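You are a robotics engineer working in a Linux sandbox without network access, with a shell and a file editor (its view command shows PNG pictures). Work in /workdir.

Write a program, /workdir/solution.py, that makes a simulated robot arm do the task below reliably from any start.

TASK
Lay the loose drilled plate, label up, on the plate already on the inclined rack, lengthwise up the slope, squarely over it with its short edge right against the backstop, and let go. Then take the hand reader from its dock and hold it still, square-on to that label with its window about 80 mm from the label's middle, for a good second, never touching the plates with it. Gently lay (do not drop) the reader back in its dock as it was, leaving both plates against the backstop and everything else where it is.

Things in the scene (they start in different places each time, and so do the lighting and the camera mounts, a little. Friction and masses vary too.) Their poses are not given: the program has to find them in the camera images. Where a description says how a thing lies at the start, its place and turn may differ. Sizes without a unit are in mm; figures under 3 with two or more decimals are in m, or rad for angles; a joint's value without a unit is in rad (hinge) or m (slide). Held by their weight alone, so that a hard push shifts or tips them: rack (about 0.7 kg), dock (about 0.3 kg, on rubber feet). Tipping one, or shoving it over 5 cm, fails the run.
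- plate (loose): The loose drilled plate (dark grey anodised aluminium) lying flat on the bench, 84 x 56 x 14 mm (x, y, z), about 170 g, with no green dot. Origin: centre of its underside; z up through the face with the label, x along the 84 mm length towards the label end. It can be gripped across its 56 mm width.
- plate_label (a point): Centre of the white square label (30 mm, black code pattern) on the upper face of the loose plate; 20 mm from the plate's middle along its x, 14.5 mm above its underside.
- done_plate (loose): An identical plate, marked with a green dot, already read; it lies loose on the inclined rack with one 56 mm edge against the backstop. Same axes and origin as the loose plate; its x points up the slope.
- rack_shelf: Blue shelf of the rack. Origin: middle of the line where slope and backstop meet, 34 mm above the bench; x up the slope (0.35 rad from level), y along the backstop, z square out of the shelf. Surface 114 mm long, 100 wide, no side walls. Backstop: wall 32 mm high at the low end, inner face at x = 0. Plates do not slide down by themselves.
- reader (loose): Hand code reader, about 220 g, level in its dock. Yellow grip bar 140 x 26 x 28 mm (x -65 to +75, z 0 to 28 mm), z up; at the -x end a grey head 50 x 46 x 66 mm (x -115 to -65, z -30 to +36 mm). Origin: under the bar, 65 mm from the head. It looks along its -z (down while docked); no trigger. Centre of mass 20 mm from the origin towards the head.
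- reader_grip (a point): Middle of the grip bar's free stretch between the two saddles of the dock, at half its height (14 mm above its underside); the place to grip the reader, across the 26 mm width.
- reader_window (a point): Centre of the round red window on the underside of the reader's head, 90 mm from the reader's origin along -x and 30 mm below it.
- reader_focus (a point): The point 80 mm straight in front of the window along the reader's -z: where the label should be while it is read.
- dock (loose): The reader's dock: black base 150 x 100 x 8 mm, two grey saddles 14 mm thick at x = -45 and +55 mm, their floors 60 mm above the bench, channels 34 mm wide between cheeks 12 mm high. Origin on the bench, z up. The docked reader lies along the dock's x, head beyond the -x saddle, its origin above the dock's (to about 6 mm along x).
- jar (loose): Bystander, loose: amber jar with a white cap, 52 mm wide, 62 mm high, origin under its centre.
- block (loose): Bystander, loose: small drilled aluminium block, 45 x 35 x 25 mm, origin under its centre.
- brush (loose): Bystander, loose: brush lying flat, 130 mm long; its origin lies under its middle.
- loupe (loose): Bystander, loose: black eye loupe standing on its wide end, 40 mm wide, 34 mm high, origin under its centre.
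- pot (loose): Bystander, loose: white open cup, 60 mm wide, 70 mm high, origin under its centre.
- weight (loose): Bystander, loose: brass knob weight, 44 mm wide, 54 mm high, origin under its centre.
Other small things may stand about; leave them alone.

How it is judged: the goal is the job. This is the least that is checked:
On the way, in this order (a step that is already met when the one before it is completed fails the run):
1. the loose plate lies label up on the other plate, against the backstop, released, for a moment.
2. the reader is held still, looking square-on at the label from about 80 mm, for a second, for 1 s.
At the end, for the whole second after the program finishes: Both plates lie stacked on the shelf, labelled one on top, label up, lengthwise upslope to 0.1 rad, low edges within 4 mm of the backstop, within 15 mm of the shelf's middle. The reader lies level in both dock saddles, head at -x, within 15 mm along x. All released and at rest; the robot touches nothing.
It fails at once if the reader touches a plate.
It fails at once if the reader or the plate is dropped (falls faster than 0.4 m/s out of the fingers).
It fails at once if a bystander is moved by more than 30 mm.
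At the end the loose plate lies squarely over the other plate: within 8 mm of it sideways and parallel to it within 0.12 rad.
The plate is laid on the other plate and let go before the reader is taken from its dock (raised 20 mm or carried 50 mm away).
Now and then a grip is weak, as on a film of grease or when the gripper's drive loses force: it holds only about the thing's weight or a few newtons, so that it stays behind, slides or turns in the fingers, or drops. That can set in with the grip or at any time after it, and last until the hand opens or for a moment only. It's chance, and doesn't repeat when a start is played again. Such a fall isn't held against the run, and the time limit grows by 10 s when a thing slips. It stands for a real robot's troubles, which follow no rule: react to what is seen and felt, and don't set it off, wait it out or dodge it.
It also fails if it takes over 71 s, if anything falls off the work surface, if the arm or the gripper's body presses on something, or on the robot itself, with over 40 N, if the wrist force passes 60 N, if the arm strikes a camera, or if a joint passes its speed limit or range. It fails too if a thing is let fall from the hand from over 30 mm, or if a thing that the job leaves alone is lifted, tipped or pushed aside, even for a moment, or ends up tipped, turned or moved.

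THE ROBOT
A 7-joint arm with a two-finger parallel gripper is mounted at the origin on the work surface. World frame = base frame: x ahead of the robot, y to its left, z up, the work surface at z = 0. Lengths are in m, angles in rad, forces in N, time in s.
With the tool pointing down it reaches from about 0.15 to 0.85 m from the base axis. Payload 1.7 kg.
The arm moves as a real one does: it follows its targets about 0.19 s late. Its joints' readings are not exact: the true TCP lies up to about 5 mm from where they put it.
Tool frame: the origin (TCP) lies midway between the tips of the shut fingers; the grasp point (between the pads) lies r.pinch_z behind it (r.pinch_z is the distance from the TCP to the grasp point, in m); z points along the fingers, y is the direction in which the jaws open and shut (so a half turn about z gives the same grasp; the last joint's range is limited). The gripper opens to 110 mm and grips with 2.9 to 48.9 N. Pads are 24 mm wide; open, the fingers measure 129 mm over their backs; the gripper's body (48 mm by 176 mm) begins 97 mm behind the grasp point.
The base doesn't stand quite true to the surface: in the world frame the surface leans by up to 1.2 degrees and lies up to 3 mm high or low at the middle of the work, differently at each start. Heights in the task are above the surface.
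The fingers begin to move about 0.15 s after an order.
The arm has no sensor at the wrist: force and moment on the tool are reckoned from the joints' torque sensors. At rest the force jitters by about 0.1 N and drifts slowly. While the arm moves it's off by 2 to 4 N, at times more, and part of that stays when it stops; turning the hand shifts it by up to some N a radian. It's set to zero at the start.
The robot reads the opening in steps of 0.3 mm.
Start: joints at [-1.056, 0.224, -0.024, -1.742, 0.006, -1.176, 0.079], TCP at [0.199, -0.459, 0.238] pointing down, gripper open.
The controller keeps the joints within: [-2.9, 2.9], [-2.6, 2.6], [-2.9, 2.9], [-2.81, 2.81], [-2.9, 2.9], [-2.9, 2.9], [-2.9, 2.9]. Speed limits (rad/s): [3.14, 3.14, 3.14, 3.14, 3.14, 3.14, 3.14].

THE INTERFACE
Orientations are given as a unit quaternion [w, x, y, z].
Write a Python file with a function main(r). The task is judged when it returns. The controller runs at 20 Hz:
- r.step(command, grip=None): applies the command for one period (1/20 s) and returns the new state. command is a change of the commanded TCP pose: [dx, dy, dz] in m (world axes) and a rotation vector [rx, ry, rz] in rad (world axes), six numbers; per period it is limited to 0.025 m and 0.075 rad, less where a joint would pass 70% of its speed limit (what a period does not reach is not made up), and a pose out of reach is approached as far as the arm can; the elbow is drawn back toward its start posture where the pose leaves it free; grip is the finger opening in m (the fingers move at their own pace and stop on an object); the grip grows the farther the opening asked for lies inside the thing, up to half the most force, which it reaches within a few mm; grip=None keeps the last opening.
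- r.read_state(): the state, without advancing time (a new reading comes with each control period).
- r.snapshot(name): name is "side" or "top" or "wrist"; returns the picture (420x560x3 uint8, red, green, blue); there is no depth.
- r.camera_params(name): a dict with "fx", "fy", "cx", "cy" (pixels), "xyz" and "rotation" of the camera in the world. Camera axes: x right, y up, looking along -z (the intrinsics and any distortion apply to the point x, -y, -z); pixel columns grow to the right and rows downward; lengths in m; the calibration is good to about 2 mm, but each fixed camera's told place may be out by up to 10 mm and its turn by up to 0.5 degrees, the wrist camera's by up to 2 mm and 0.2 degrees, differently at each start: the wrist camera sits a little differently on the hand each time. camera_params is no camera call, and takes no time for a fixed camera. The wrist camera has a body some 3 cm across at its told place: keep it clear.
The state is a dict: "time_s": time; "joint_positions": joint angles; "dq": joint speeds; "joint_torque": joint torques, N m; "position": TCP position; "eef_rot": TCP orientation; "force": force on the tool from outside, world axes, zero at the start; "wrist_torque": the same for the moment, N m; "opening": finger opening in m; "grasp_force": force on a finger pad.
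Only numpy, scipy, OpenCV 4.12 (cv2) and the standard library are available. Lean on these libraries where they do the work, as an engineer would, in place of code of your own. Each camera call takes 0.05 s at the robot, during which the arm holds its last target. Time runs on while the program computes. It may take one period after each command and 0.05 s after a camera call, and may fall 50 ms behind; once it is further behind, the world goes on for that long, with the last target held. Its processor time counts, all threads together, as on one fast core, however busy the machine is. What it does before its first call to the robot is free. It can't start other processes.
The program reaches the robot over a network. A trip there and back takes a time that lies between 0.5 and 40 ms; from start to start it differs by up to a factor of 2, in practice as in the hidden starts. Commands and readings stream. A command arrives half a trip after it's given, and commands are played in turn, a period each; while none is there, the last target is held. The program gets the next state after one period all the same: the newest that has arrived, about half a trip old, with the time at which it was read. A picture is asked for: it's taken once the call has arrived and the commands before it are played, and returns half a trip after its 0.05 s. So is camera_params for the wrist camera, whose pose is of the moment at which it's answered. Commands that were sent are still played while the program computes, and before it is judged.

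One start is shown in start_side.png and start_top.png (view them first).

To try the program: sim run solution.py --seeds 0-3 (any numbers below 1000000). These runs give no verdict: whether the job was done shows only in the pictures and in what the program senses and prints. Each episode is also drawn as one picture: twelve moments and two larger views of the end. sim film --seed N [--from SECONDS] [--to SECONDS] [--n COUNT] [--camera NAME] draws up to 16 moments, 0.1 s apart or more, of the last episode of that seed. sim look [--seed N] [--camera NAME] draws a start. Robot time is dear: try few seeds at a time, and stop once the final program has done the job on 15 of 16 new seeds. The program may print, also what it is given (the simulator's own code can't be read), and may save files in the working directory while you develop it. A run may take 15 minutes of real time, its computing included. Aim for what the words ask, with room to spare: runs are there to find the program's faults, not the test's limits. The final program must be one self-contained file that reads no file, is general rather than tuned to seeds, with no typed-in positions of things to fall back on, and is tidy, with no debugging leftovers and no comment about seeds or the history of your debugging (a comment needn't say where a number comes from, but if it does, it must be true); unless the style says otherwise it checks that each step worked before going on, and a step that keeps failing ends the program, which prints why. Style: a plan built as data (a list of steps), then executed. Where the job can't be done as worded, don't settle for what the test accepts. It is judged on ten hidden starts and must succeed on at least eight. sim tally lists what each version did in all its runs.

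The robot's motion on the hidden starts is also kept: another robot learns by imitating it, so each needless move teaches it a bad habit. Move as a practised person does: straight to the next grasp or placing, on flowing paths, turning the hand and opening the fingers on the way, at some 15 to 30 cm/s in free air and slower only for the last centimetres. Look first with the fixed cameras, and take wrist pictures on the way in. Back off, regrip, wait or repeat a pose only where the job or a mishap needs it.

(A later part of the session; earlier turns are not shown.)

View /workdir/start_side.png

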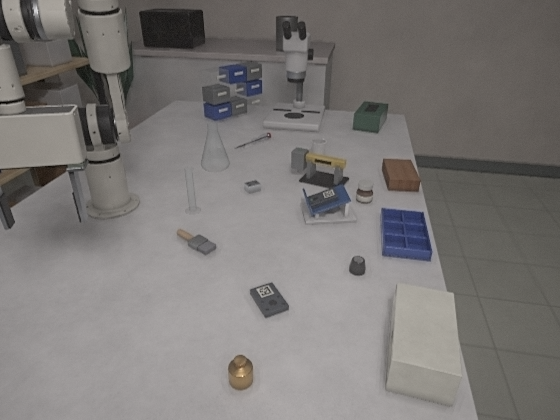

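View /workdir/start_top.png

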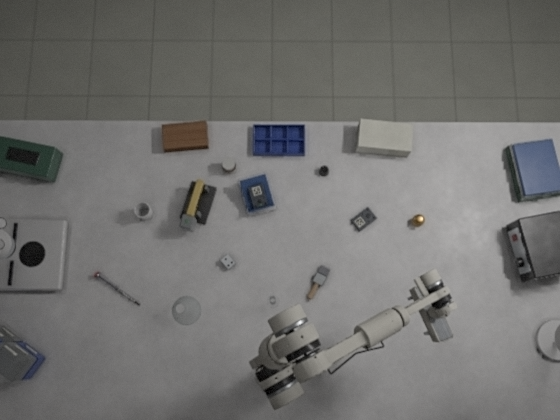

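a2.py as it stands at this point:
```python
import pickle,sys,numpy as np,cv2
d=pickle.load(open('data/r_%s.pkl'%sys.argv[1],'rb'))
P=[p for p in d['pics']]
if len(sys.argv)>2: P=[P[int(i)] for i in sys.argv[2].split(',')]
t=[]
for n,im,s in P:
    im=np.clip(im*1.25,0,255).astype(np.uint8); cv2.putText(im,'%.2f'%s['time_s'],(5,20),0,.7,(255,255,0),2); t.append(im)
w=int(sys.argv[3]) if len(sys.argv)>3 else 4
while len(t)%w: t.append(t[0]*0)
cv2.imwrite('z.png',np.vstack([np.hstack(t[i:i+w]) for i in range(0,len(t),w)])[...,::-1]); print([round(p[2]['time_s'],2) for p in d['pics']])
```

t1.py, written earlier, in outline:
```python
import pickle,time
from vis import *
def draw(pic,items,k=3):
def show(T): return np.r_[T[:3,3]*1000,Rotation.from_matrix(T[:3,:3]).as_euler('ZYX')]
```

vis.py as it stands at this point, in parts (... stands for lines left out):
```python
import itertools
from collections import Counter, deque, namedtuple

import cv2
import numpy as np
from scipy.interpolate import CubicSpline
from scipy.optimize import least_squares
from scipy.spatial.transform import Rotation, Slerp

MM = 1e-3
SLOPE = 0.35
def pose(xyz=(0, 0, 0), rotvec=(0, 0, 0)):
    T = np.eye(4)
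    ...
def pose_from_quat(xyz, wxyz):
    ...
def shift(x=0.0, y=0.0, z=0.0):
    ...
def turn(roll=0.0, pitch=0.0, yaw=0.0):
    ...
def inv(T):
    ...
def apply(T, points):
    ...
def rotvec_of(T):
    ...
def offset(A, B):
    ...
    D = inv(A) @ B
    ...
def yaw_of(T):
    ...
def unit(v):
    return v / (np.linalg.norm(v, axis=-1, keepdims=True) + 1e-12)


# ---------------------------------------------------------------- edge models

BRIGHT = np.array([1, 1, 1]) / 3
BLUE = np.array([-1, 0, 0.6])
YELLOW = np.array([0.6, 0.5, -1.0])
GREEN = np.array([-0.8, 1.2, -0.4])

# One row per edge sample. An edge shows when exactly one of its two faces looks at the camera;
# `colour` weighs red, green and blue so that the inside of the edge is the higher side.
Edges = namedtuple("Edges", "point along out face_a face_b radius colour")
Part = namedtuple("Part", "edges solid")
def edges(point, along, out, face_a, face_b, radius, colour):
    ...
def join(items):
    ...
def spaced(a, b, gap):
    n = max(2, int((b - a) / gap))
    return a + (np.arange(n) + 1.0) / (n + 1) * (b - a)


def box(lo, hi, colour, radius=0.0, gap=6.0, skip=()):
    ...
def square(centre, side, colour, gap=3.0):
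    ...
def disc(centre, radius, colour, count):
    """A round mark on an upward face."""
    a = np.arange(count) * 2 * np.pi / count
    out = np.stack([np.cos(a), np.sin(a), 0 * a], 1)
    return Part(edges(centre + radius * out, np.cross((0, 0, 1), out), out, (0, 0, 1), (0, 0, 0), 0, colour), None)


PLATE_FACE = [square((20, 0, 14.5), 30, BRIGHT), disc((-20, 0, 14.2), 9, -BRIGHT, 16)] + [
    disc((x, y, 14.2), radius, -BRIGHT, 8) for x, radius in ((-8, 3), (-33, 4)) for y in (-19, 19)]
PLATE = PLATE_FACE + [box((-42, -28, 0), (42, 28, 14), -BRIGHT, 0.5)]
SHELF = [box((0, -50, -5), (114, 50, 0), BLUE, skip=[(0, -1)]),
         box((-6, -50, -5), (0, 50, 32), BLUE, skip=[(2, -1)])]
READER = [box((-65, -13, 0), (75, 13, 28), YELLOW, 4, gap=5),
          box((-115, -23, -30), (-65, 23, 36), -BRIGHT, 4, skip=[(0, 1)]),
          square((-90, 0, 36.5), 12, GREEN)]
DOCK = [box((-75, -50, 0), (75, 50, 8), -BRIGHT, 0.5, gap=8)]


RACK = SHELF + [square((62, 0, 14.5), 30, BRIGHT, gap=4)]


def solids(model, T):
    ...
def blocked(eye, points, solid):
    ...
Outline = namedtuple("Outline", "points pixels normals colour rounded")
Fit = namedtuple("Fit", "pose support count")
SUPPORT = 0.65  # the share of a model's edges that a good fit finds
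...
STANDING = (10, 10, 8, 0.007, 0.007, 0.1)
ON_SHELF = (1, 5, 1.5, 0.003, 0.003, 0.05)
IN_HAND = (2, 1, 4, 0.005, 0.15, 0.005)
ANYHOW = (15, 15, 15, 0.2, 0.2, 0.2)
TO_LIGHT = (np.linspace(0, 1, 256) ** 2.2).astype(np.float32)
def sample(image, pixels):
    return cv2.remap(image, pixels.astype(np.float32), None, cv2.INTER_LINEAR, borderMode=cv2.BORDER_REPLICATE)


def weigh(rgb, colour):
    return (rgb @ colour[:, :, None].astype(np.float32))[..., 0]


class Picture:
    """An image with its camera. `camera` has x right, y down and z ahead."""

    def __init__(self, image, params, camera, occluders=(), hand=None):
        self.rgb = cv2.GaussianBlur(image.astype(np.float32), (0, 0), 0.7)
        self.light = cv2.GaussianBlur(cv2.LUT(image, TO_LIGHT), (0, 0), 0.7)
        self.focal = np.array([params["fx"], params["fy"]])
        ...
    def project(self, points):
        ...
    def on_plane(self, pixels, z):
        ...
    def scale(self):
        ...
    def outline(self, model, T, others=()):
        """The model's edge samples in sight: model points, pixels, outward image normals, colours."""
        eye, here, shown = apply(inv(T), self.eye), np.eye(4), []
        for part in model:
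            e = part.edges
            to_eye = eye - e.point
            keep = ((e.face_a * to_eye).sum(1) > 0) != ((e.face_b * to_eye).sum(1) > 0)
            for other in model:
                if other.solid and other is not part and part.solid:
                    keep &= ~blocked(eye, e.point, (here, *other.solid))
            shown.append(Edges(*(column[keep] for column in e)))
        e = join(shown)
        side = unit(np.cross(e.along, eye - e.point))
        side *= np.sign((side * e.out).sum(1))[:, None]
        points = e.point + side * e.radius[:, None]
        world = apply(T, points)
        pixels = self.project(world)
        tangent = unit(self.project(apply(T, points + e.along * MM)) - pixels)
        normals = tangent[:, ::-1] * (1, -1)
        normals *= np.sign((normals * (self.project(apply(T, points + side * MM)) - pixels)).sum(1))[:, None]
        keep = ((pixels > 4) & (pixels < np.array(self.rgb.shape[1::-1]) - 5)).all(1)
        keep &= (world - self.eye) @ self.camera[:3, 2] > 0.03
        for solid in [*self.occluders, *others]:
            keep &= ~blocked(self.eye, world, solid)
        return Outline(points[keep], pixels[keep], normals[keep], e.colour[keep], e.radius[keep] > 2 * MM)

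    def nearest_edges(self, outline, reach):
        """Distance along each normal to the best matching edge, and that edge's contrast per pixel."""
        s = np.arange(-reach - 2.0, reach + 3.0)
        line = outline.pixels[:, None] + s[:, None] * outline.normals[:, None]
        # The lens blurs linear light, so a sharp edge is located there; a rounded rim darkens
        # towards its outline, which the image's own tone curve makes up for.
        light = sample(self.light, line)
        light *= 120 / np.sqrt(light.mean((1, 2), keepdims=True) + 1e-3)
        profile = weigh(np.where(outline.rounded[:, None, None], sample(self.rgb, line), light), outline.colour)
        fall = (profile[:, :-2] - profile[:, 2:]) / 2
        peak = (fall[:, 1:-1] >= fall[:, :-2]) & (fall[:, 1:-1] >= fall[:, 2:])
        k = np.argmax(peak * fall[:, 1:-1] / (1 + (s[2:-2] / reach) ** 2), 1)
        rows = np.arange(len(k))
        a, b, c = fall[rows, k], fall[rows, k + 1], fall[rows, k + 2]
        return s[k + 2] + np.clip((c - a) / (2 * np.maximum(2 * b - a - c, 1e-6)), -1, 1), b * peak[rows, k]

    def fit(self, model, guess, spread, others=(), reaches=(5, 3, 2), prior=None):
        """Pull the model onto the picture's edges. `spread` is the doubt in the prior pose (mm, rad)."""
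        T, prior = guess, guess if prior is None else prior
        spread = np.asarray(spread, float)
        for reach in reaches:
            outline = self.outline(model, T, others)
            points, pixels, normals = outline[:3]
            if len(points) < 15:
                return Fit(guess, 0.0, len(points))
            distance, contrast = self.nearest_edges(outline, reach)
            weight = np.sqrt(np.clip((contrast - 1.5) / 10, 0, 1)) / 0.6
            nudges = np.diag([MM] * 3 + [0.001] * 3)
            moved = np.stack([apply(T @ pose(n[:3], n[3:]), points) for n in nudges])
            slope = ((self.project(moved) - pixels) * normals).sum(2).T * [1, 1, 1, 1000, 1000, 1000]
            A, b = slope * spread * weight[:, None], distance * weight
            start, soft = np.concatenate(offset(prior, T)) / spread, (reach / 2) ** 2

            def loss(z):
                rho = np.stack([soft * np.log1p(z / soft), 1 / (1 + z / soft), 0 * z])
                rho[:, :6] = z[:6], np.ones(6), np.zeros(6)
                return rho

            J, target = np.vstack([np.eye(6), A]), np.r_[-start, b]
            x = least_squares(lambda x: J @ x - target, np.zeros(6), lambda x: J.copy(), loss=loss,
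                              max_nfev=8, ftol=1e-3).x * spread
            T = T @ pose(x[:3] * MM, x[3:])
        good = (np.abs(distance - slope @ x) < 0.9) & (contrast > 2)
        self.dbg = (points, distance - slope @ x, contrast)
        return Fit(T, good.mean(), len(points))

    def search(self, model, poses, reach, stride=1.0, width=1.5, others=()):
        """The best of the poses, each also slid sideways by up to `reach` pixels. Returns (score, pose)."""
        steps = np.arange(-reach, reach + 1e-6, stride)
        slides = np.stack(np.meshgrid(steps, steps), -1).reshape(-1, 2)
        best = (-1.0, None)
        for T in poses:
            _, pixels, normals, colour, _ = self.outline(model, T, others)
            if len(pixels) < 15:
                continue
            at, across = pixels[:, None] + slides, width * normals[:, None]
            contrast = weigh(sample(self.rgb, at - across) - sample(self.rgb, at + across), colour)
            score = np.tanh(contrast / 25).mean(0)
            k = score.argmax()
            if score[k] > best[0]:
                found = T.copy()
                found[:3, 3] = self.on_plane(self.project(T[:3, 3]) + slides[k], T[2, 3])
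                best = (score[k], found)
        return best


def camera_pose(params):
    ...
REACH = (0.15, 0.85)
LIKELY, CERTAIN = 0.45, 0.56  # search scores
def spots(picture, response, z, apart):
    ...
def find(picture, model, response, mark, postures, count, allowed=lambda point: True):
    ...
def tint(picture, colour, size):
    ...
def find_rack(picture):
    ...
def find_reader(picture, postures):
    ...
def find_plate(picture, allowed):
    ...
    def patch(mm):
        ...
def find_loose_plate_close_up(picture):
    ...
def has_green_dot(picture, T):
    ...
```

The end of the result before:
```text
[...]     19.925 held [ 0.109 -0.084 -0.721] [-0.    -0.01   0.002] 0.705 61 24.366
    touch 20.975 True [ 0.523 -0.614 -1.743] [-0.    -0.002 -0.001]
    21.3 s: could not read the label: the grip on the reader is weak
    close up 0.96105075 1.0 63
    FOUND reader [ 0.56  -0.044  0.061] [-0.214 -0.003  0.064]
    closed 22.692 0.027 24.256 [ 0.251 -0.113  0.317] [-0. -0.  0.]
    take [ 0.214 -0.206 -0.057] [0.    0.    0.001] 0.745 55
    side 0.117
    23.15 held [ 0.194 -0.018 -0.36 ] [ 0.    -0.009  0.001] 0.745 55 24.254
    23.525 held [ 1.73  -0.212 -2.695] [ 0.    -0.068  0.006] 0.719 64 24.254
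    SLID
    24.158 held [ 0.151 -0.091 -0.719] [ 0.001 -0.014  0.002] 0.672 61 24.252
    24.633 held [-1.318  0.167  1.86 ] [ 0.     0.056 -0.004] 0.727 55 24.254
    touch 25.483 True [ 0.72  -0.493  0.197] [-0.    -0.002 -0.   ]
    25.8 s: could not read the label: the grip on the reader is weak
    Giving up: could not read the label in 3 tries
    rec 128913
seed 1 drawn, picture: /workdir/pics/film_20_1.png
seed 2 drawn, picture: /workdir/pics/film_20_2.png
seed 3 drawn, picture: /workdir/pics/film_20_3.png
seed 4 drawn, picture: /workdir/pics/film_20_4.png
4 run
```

```bash
cd /workdir; python3 a2.py 109327; python3 a2.py 87003; python3 a2.py 128913; cat > a4.py <<'E'
import pickle,numpy as np,cv2
np.set_printoptions(linewidth=200,precision=0,suppress=True)
t=[]
for key,ts in (('109327',(14.6,15.93,16.82,17.4)),('87003',(13.0,13.73,14.97,16.46)),('128913',(11.9,13.69,15.03,15.6))):
    d=pickle.load(open('data/r_%s.pkl'%key,'rb'))
    for x in ts:
        n,im,s=min(d['pics'],key=lambda p:abs(p[2]['time_s']-x))
        t.append(cv2.resize(im[50:420,235:345],None,fx=3,fy=3,interpolation=cv2.INTER_CUBIC))
cv2.imwrite('z.png',np.clip(np.vstack([np.hstack(t[:6]),np.hstack(t[6:])])[...,::-1]*1.2,0,255).astype(np.uint8))
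E
python3 a4.py
```

View /workdir/z.png

```text
[0.1, 3.9, 4.28, 5.22, 5.6, 8.83, 9.22, 9.9, 11.83, 13.22, 13.65, 14.58, 14.97, 15.3, 15.93, 16.82, 17.4, 18.82, 19.89, 20.27, 20.61, 21.19, 22.08, 22.67, 24.1, 24.97, 25.35, 25.68, 26.27, 27.1, 27.68]
[0.1, 3.88, 4.21, 5.14, 5.53, 7.12, 7.45, 8.08, 9.82, 11.65, 12.08, 13.02, 13.4, 13.73, 14.97, 16.46, 17.09, 18.27, 19.14, 19.77, 20.76, 21.14, 21.48, 22.66, 24.2, 24.78, 26.67, 27.57, 27.96, 28.29, 29.52, 31.11, 31.69]
[0.1, 2.39, 2.73, 3.65, 4.03, 5.96, 6.24, 6.82, 8.7, 10.47, 10.91, 11.89, 12.28, 12.61, 13.69, 15.03, 15.61, 17.04, 18.1, 18.48, 18.82, 19.45, 19.93, 21.71, 22.77, 23.15, 23.52, 24.16, 24.63]
```

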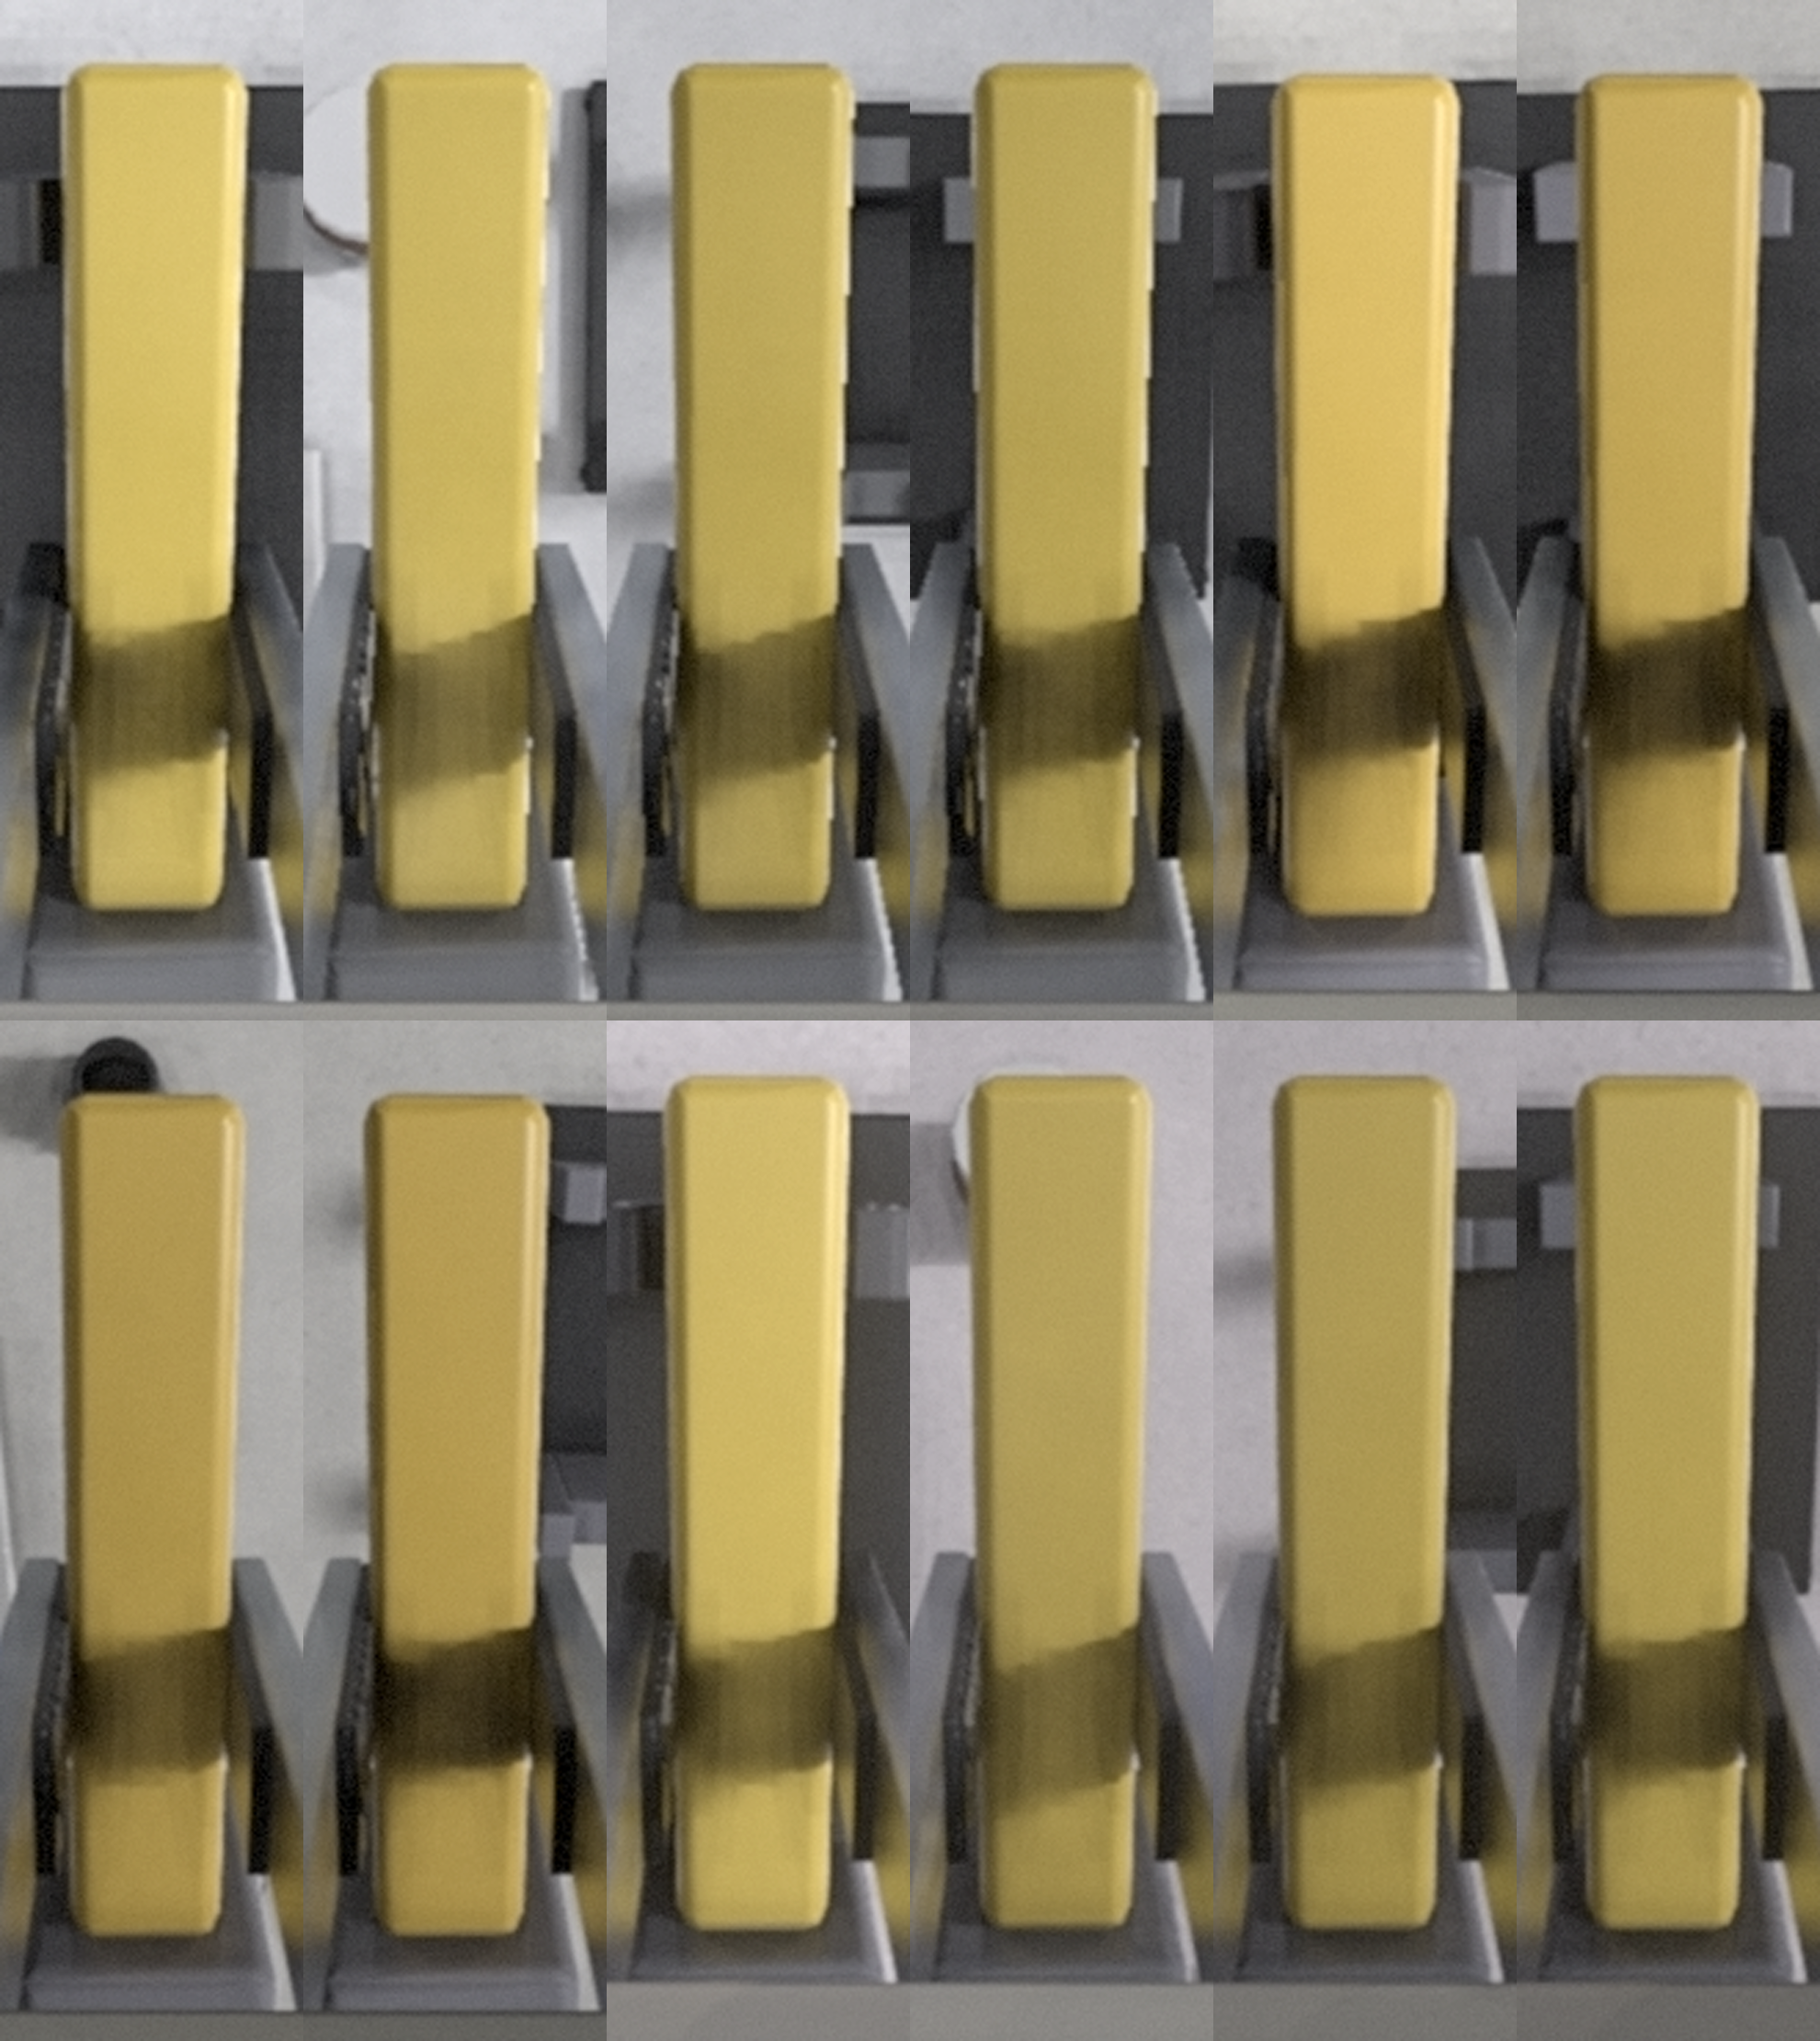

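```bash
cd /workdir; python3 - <<'E'
s=open('vis.py').read()
s=s.replace("YELLOW = np.array([0.6, 0.5, -1.0])","YELLOW = np.array([0.6, 0.6, -1.2])")
s=s.replace("n = max(2, int((b - a) / gap))","n = max(7, int((b - a) / gap))")
a=s.index("        # The lens blurs linear"); b=s.index("        fall = (profile")
s=s[:a]+'''        light = sample(self.light, line)
        profile = weigh(light, outline.colour) * 120 / np.sqrt(light.mean((1, 2)) + 1e-3)[:, None]
'''+s[b:]
s=s.replace("""            keep = ((e.face_a * to_eye).sum(1) > 0) != ((e.face_b * to_eye).sum(1) > 0)
""","""            keep = ((e.face_a * to_eye).sum(1) > 0) != ((e.face_b * to_eye).sum(1) > 0)
            keep &= np.abs((e.along * unit(to_eye)).sum(1)) < 0.88
""")
a=s.index("    def fit(self"); b=s.index("    def search")
s=s[:a]+'''    def fit(self, model, guess, spread, others=(), reaches=(5, 3, 2), prior=None):
        """Pull the model onto the picture's edges. `spread` is the doubt in the prior pose (mm, rad).

        A glossy rounded rim shows its colour short of its outline: by how much is a seventh unknown.
        """
        T, rim, prior = guess, 0.0, guess if prior is None else prior
        spread = np.r_[spread, 1.0]
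        for reach in reaches:
            outline = self.outline(model, T, others)
            if len(outline.points) < 15:
                return Fit(guess, 0.0, len(outline.points))
            distance, contrast = self.nearest_edges(outline, reach)
            distance -= rim * outline.rounded
            weight = np.sqrt(np.clip((contrast - 1.5) / 10, 0, 1)) / 0.6
            nudged = np.stack([apply(T @ pose(n[:3], n[3:]), outline.points) for n in np.eye(6) * 1e-3])
            slope = ((self.project(nudged) - outline.pixels) * outline.normals).sum(2).T * np.repeat((1, 1e3), 3)
            slope = np.c_[slope, outline.rounded]
            J = np.vstack([np.eye(7), slope * spread * weight[:, None]])
            wanted = np.r_[-np.r_[(*offset(prior, T), rim)] / spread, distance * weight]
            x = spread * least_squares(lambda x: J @ x - wanted, np.zeros(7), lambda x: J.copy(),
                                       loss=partial(forgiving, reach=reach), max_nfev=8, ftol=1e-3).x
            T, rim = T @ pose(x[:3] * MM, x[3:6]), rim + x[6]
        self.rim = rim
        good = (np.abs(distance - slope @ x) < 1.0) & (contrast > 2)
        self.dbg = (outline.points, distance - slope @ x, contrast)
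        return Fit(T, good.mean(), len(good))

'''+s[b:]
s=s.replace('''class Picture:''','''def forgiving(squares, reach):
    """Cauchy loss on the edges, which may be false, and plain squares on the seven priors before them."""
    soft = (reach / 2) ** 2
    rho = np.stack([soft * np.log1p(squares / soft), 1 / (1 + squares / soft), 0 * squares])
    rho[0, :7], rho[1, :7] = squares[:7], 1
    return rho


class Picture:''')
s=s.replace("import Counter, deque, namedtuple\n","import Counter, deque, namedtuple\nfrom functools import partial\n")
s=s.replace("READER = [box((-65, -13, 0), (75, 13, 28), YELLOW, 4, gap=5),","READER = [box((-65, -13, 0), (75, 13, 28), YELLOW, 4),")
open('vis.py','w').write(s)
E
cat > t4.py <<'E'
from t1 import *
import sys
def load(key):
    d=pickle.load(open('data/r_%s.pkl'%key,'rb')); out=[]
    for (n,im,s),(p,cam,occ) in zip(d['pics'],d['cams']):
        pic=Picture(im,p,cam,occ,occ[0][0] if occ else None); pic.t=s['time_s']; pic.state=s; out.append(pic)
    return out
if __name__=='__main__':
  for key,t0,t1,gx in (('137301',16.1,23,-16),('109327',14.5,17.5,-18),('87003',13,17.2,-16.4),('128913',11.8,15.7,-19)):
    P=load(key); k=[i for i,p in enumerate(P) if t0<p.t<t1]
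    R0=P[k[0]].hand@shift(x=-gx)
    for p in P[k[0]-2:k[0]+1]:
        T=p.search(READER,[R0],10,2,2)[1]; f=p.fit(READER,T,STANDING); rim=p.rim; o=solids(READER,f.pose)
        D=p.fit(DOCK,p.search(DOCK,[f.pose@shift(z=-60)],10,2,2,o)[1],STANDING,o)
        print(key,round(p.t,2),show(f.pose),round(f.support,2),f.count,round(rim,2),'| dock',show(D.pose)[2],offset(D.pose,f.pose)[0])
    first=inv(p.hand)@f.pose
    for i in k:
        p=P[i]; f=p.fit(READER,p.hand@first,IN_HAND); print('    ',round(p.t,2),*offset(first,inv(p.hand)@f.pose),round(f.support,2),f.count,round(p.rim,2))
E
python3 t4.py
```

```text
137301 14.79 [ 460.351 -305.594   54.16    -0.041    0.006   -0.004] 0.83 76 0.3 | dock -0.7340398591324274 [-4.048 -2.73  54.856]
137301 15.18 [ 462.286 -302.538   62.067   -0.038   -0.001   -0.003] 0.93 100 -0.55 | dock -2.4380993874823296 [-6.784 -1.313 64.469]
137301 16.15 [ 461.87  -301.952   59.687   -0.036    0.003   -0.001] 0.96 46 0.0 | dock -1.0856518884577888 [-3.446 -1.311 60.749]
     16.15 [-0.02  -0.006 -0.002] [0.    0.001 0.   ] 0.96 47 -0.0
     16.52 [-0.103 -0.02   0.013] [ 0.  0. -0.] 0.94 47 0.01
     16.85 [ 0.04  -0.03  -0.064] [ 0.    -0.001 -0.   ] 0.94 47 -0.02
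     18.03 [ 0.646 -0.078 -0.015] [ 0.    -0.023 -0.001] 0.98 47 -0.02
     20.27 [ 0.212  0.055 -0.123] [-0.    -0.016  0.001] 0.98 45 -0.05
     21.95 [ 0.432 -0.013  0.033] [ 0.    -0.019  0.001] 0.91 46 -0.0
     22.48 [ 0.011 -0.039 -0.072] [ 0.     0.001 -0.   ] 0.94 47 -0.03
109327 13.22 [606.912  82.125  55.019  -0.303  -0.009   0.   ] 0.79 72 0.35 | dock -3.8686327240106335 [-0.162 -1.955 58.9  ]
109327 13.65 [606.149  83.559  60.233  -0.303  -0.01    0.005] 0.91 100 -0.35 | dock -3.5264558435780486 [-0.493 -1.334 63.775]
109327 14.58 [605.464  83.581  58.513  -0.303  -0.006   0.002] 0.86 51 0.07 | dock -3.186281606854489 [-1.045 -1.908 61.709]
     14.58 [-0.115  0.007  0.169] [ 0.     0.005 -0.   ] 0.86 51 0.06
     14.97 [-0.159  0.228  0.108] [-0.     0.005 -0.   ] 0.89 47 0.07
     15.3 [0.099 0.23  0.089] [-0.    -0.002  0.   ] 0.87 46 0.04
     15.93 [0.384 0.39  0.55 ] [-0.    -0.019  0.002] 0.89 46 0.19
     16.82 [0.626 0.32  0.444] [-0.    -0.026  0.002] 0.89 46 0.14
     17.4 [0.107 0.245 0.107] [-0.    -0.001  0.   ] 0.85 47 0.05
87003 11.65 [ 528.542 -406.591   51.611   -0.247   -0.009    0.001] 0.74 68 0.14 | dock -7.942843246920033 [-2.412 -0.355 59.578]
87003 12.08 [ 527.674 -407.338   55.261   -0.257   -0.006    0.004] 0.74 100 -1.6 | dock -6.886701458465147 [-2.115 -1.295 62.181]
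87003 13.02 [ 526.578 -405.971   55.101   -0.243   -0.008    0.   ] 0.84 51 -0.11 | dock -6.823478905539487 [-3.032 -0.472 61.967]
     13.02 [ 0.131 -0.007 -0.221] [ 0.    -0.006  0.   ] 0.84 51 -0.09
     13.4 [ 0.183  0.094 -0.241] [-0.    -0.008  0.   ] 0.96 47 -0.07
     13.73 [ 0.143  0.115 -0.219] [-0.    -0.011  0.   ] 0.98 46 -0.07
     14.97 [1.165 0.302 0.435] [-0.    -0.047  0.003] 0.89 46 0.21
     16.46 [0.929 0.263 0.336] [-0.    -0.037  0.003] 0.93 46 0.16
     17.09 [ 0.379  0.105 -0.242] [-0.    -0.013  0.   ] 0.93 46 -0.08
128913 10.47 [561.568 -45.429  59.836  -0.199  -0.002  -0.007] 0.82 72 -0.2 | dock -1.1259561251854293 [ 1.565 -1.343 60.961]
128913 10.91 [560.51  -45.919  60.69   -0.202  -0.006  -0.001] 0.85 100 -0.41 | dock -1.8481375226061534 [ 1.628 -1.281 62.534]
128913 11.89 [559.871 -46.102  59.349  -0.199  -0.001  -0.002] 1.0 41 0.13 | dock -0.7468728880567694 [ 0.965 -2.041 60.1  ]
     11.89 [-0.106  0.009  0.276] [ 0.     0.005 -0.   ] 1.0 41 0.1
     12.28 [-0.1    0.063  0.267] [ 0.     0.005 -0.   ] 0.93 44 0.1
     12.61 [-0.178  0.081  0.262] [ 0.    -0.002  0.   ] 0.91 46 0.09
     13.69 [0.379 0.212 0.817] [-0.    -0.017  0.001] 0.83 46 0.25
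     15.03 [0.098 0.202 0.811] [-0.    -0.021  0.002] 0.85 46 0.25
     15.61 [-0.23   0.077  0.245] [ 0.    -0.001 -0.   ] 0.85 46 0.09
```

```bash
cd /workdir; cat > t5.py <<'E'
from t4 import *
ims=[]
CH=[square((x,y,72),12,BRIGHT,gap=2) for x in (-45,55) for y in (-23,23)]
for key,t0,gx in (('137301',16.1,-16),('109327',14.5,-18),('87003',13,-16.4),('128913',11.8,-19),('125114',14.9,-16)):
    P=load(key); k=[i for i,p in enumerate(P) if t0<p.t][0]
    R0=P[k].hand@shift(x=-gx)
    for p in P[k-2:k]:
        T=p.search(READER,[R0],10,2,2)[1]; f=p.fit(READER,T,STANDING); o=solids(READER,f.pose)
        D=p.fit(DOCK,p.search(DOCK,[f.pose@shift(z=-60)],10,2,2,o)[1],STANDING,o)
        pl,an=offset(D.pose,f.pose); pr=D.pose@shift(pl[0],pl[1],60)@turn(yaw=an[2])
        g=p.fit(READER,p.search(READER,[pr],4,1,1.5)[1],(5,5,.3,.001,.001,.05),prior=pr)
        pts,res,con=p.dbg; pts=pts*1000
        grp={'tail':pts[:,0]>72,'barside':(pts[:,0]<72)&(pts[:,0]>-61.5),'near':(pts[:,0]<-61.5)&(pts[:,0]>-66)&(abs(pts[:,1])<13),'hside':(abs(pts[:,1])>20)&(pts[:,0]<-65),'hend':pts[:,0]<-112,'lampx+':abs(pts[:,0]+84)<.1,'lampx-':abs(pts[:,0]+96)<.1,'lampy':(abs(abs(pts[:,1])-6)<.1)&(pts[:,2]>36.2)}
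        print(key,pl,offset(D.pose,g.pose)[0],round(g.support,2),round(p.rim,2),{n:round(float(np.median(res[m])),1) for n,m in grp.items() if m.any()})
    ims.append(draw(p,[(READER,g.pose,()),(DOCK,D.pose,o),(CH,D.pose,())])[200:1250,630:1080])
cv2.imwrite('z.png',np.hstack(ims[:4])[...,::-1])
E
python3 t5.py
```

View /workdir/z.png

```text
137301 [-4.048 -2.73  54.856] [-3.359 -1.506 59.854] 0.67 -0.3 {'tail': -0.2, 'barside': 0.1, 'near': -1.2, 'hside': -0.0, 'hend': 0.3, 'lampx+': -2.4}
137301 [-6.784 -1.313 64.469] [-9.7  -1.49 60.15] 0.92 -0.1 {'tail': 0.4, 'barside': 0.0, 'near': -2.9, 'hside': 0.0, 'lampx+': -0.4, 'lampx-': -0.1, 'lampy': -0.5}
109327 [-0.162 -1.955 58.9  ] [-0.244 -1.675 59.917] 0.82 0.12 {'tail': -0.0, 'barside': 0.2, 'near': -0.2, 'hside': -0.2, 'hend': 2.2}
109327 [-0.493 -1.334 63.775] [-0.976 -1.397 60.538] 0.84 0.06 {'tail': 0.8, 'barside': -0.1, 'near': 0.1, 'hside': -0.4, 'lampx+': -2.6, 'lampx-': 2.6, 'lampy': -0.2}
87003 [-2.412 -0.355 59.578] [-2.422 -0.228 59.984] 0.72 0.07 {'tail': 0.1, 'barside': 0.0, 'near': 0.1, 'hside': -0.5, 'hend': -0.2}
87003 [-2.115 -1.295 62.181] [-3.571 -1.146 60.269] 0.83 -1.81 {'tail': 3.2, 'barside': -0.1, 'near': 0.0, 'hside': 1.0, 'lampx+': -0.2, 'lampx-': 0.0, 'lampy': -0.2}
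128913 [ 1.565 -1.343 60.961] [ 1.505 -1.552 60.089] 0.81 -0.11 {'tail': 0.2, 'barside': 0.1, 'near': 0.4, 'hside': -0.4, 'hend': 0.2}
128913 [ 1.628 -1.281 62.534] [ 1.345 -1.353 60.342] 0.78 -0.15 {'tail': 0.3, 'barside': 0.0, 'near': -0.2, 'hside': -0.5, 'lampx+': -2.1, 'lampx-': 1.6, 'lampy': -0.2}
125114 [-3.585 -2.656 60.616] [-3.673 -2.592 60.176] 0.8 -1.39 {'tail': 0.1, 'barside': -0.2, 'near': -0.4, 'hside': -1.6, 'hend': 0.3, 'lampx+': -0.5, 'lampx-': -0.2, 'lampy': -0.1}
125114 [-4.614 -2.512 57.75 ] [-4.58  -2.55  60.035] 0.85 -0.12 {'tail': -0.1, 'barside': 0.1, 'near': -1.5, 'hside': -0.3, 'lampx+': -0.5}
```

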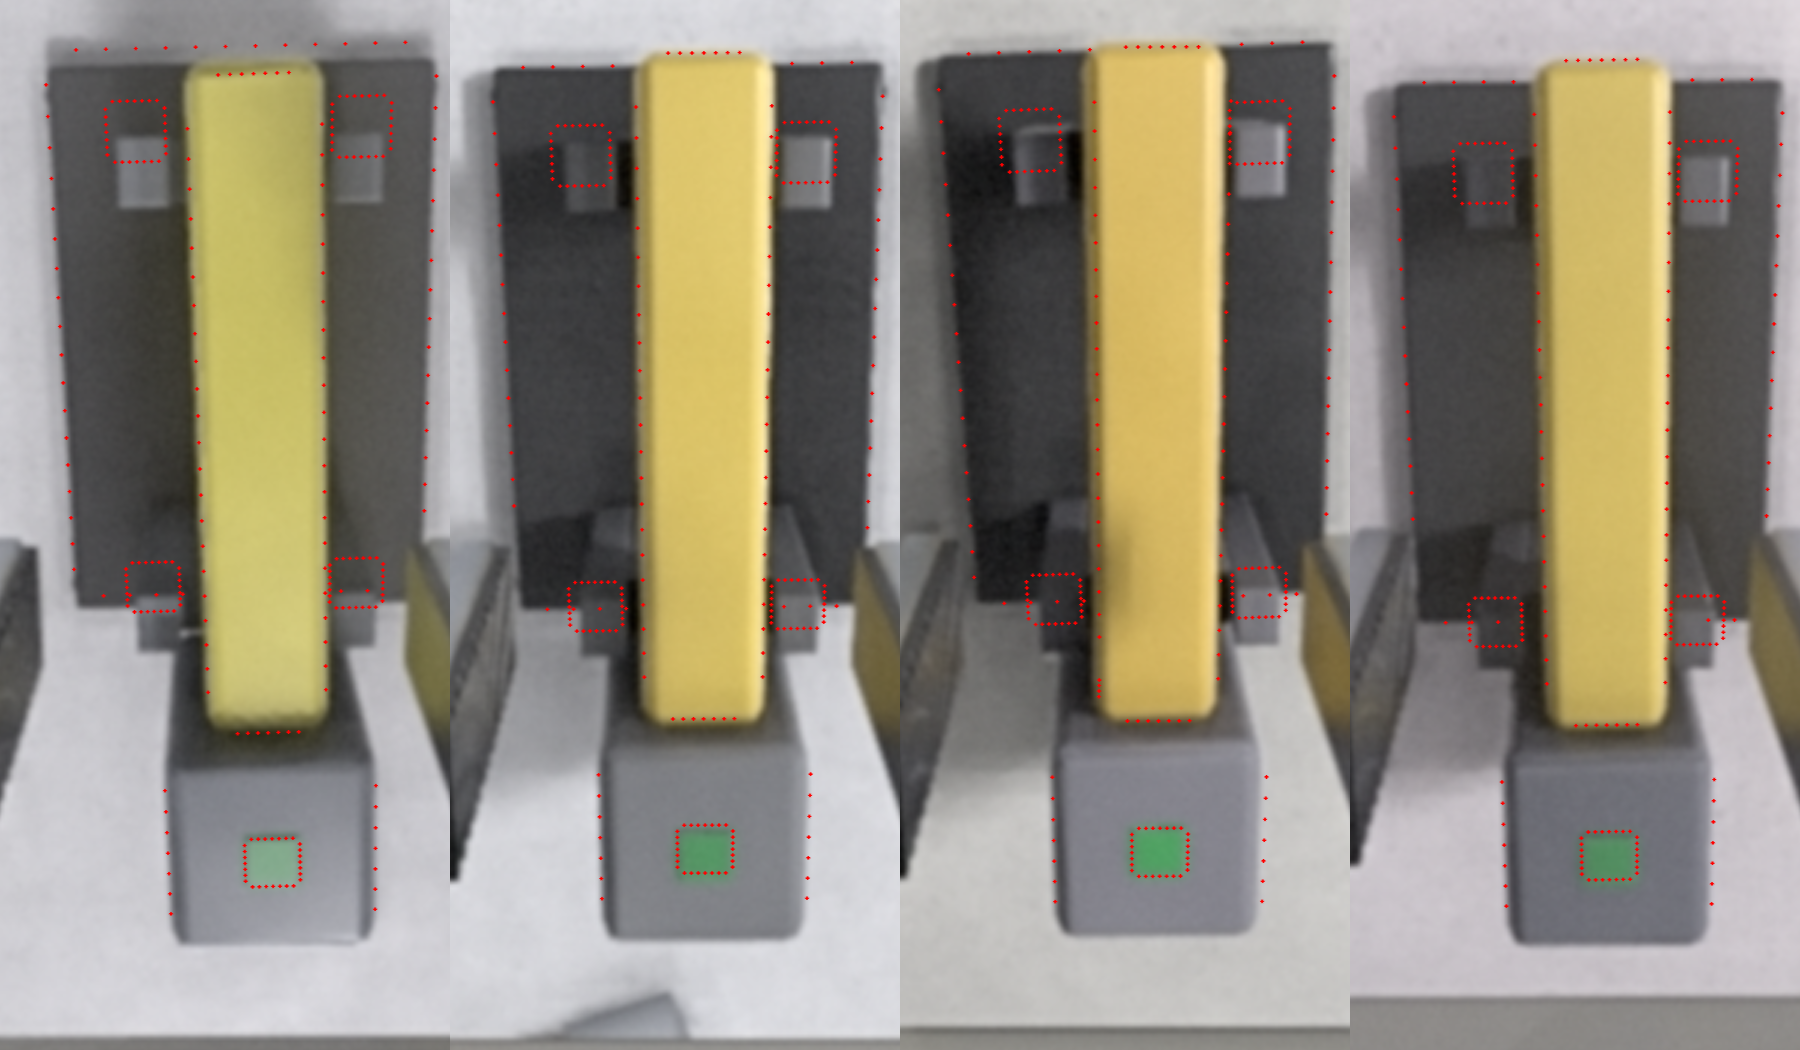

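```bash
cd /workdir; python3 - <<'E'
s=open('vis.py').read()
s=s.replace("DOCK = [box((-75, -50, 0), (75, 50, 8), -BRIGHT, 0.5, gap=8)]","DOCK = [box((-70, -50, 0), (80, 50, 8), -BRIGHT, 0.5)]")
s=s.replace("np.tanh(contrast / 25)","np.tanh(contrast / 35)")
open('vis.py','w').write(s)
E
cat > t5.py <<'E'
from t4 import *
ims=[]
CH=[square((x,y,72),10,BRIGHT,gap=2) for x in (-45,55) for y in (-22,22)]
for key,t0,gx in (('137301',16.1,-16),('109327',14.5,-18),('87003',13,-16.4),('128913',11.8,-19),('125114',14.9,-16)):
    P=load(key); k=[i for i,p in enumerate(P) if t0<p.t][0]
    R0=P[k].hand@shift(x=-gx)
    for p in P[k-2:k]:
        T=p.search(READER,[R0],10,2,2)[1]; f=p.fit(READER[:1],T,STANDING); o=solids(READER,f.pose)
        D=p.fit(DOCK,p.search(DOCK,[f.pose@shift(z=-60)],12,2,2,o)[1],STANDING,o)
        pl,an=offset(D.pose,f.pose); pr=D.pose@shift(pl[0],pl[1],60)@turn(yaw=an[2])
        g=p.fit(READER[:1],p.search(READER[:1],[pr],4,1,1.5)[1],(5,5,.3,.001,.001,.05),solids(READER[1:],pr),prior=pr)
        l=p.fit(READER[2:],g.pose,(5,5,.01,.001,.001,.001)); lr=np.median(p.dbg[1])
        h=p.fit(READER[1:2],g.pose,(5,.1,.01,.001,.001,.001))
        print(key,pl,offset(D.pose,g.pose)[0],round(D.support,2),round(g.support,2),'lamp',offset(g.pose,l.pose)[0],l.count,round(lr,2),'head',offset(g.pose,h.pose)[0],h.count,round(p.rim,2),(g.pose[:3,:3].T@(p.eye-g.pose[:3,3])*1000).round())
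    ims.append(draw(p,[(READER,g.pose,()),(DOCK,D.pose,o),(CH,D.pose,())])[200:1250,630:1080])
cv2.imwrite('z.png',np.hstack(ims[:4])[...,::-1])
E
python3 t5.py
```

View /workdir/z.png

```text
137301 [ 0.999 -2.44  54.698] [ 1.799 -1.206 59.821] 0.88 0.71 lamp [ 0.  0. -0.] 7 0.0 head [ 0.  0. -0.] 11 -0.33 [ 82.  75. 284.]
137301 [ 1.987 -1.357 57.579] [ 2.108 -1.262 59.727] 0.92 0.91 lamp [-3.438  0.217 -0.   ] 28 -0.37 head [0. 0. 0.] 14 0.0 [ 63.   8. 250.]
109327 [ 4.644 -1.78  58.996] [ 4.584 -1.525 59.91 ] 0.92 0.79 lamp [0. 0. 0.] 0 0.01 head [0. 0. 0.] 14 0.12 [ -3.  72. 288.]
109327 [ 4.203 -1.522 61.748] [ 3.91  -1.501 60.328] 0.9 1.0 lamp [-2.201 -0.25  -0.   ] 28 -0.14 head [0. 0. 0.] 14 0.0 [ 63.   7. 249.]
87003 [ 2.469 -0.268 59.469] [ 2.472 -0.083 59.975] 0.85 0.77 lamp [0. 0. 0.] 0 -0.01 head [-1.371 -0.018  0.   ] 16 -0.89 [ 26.  87. 290.]
87003 [ 3.267 -1.401 63.903] [ 3.323 -1.635 60.125] 0.94 0.81 lamp [-2.018  0.72  -0.   ] 28 -0.11 head [0. 0. 0.] 14 0.0 [ 63.   9. 245.]
128913 [ 6.431 -1.016 60.474] [ 6.382 -1.064 60.033] 0.9 0.81 lamp [0. 0. 0.] 0 -0.0 head [-1.429  0.016 -0.   ] 19 -0.91 [ 38.  86. 285.]
128913 [ 7.172 -2.301 64.421] [ 6.976 -2.541 60.143] 0.93 0.71 lamp [-2.245  1.335 -0.   ] 28 -0.21 head [0. 0. 0.] 14 0.0 [ 62.   9. 249.]
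125114 [ 1.788 -2.502 60.017] [ 1.816 -2.443 60.013] 0.94 0.78 lamp [-0.233 -0.215 -0.   ] 28 -0.16 head [ 0. -0.  0.] 14 0.0 [ 19. -51. 290.]
125114 [ 0.401 -2.378 57.866] [ 0.946 -2.387 59.699] 0.82 0.86 lamp [0. 0. 0.] 7 0.01 head [0. 0. 0.] 6 -0.13 [ 60.  -4. 253.]
```

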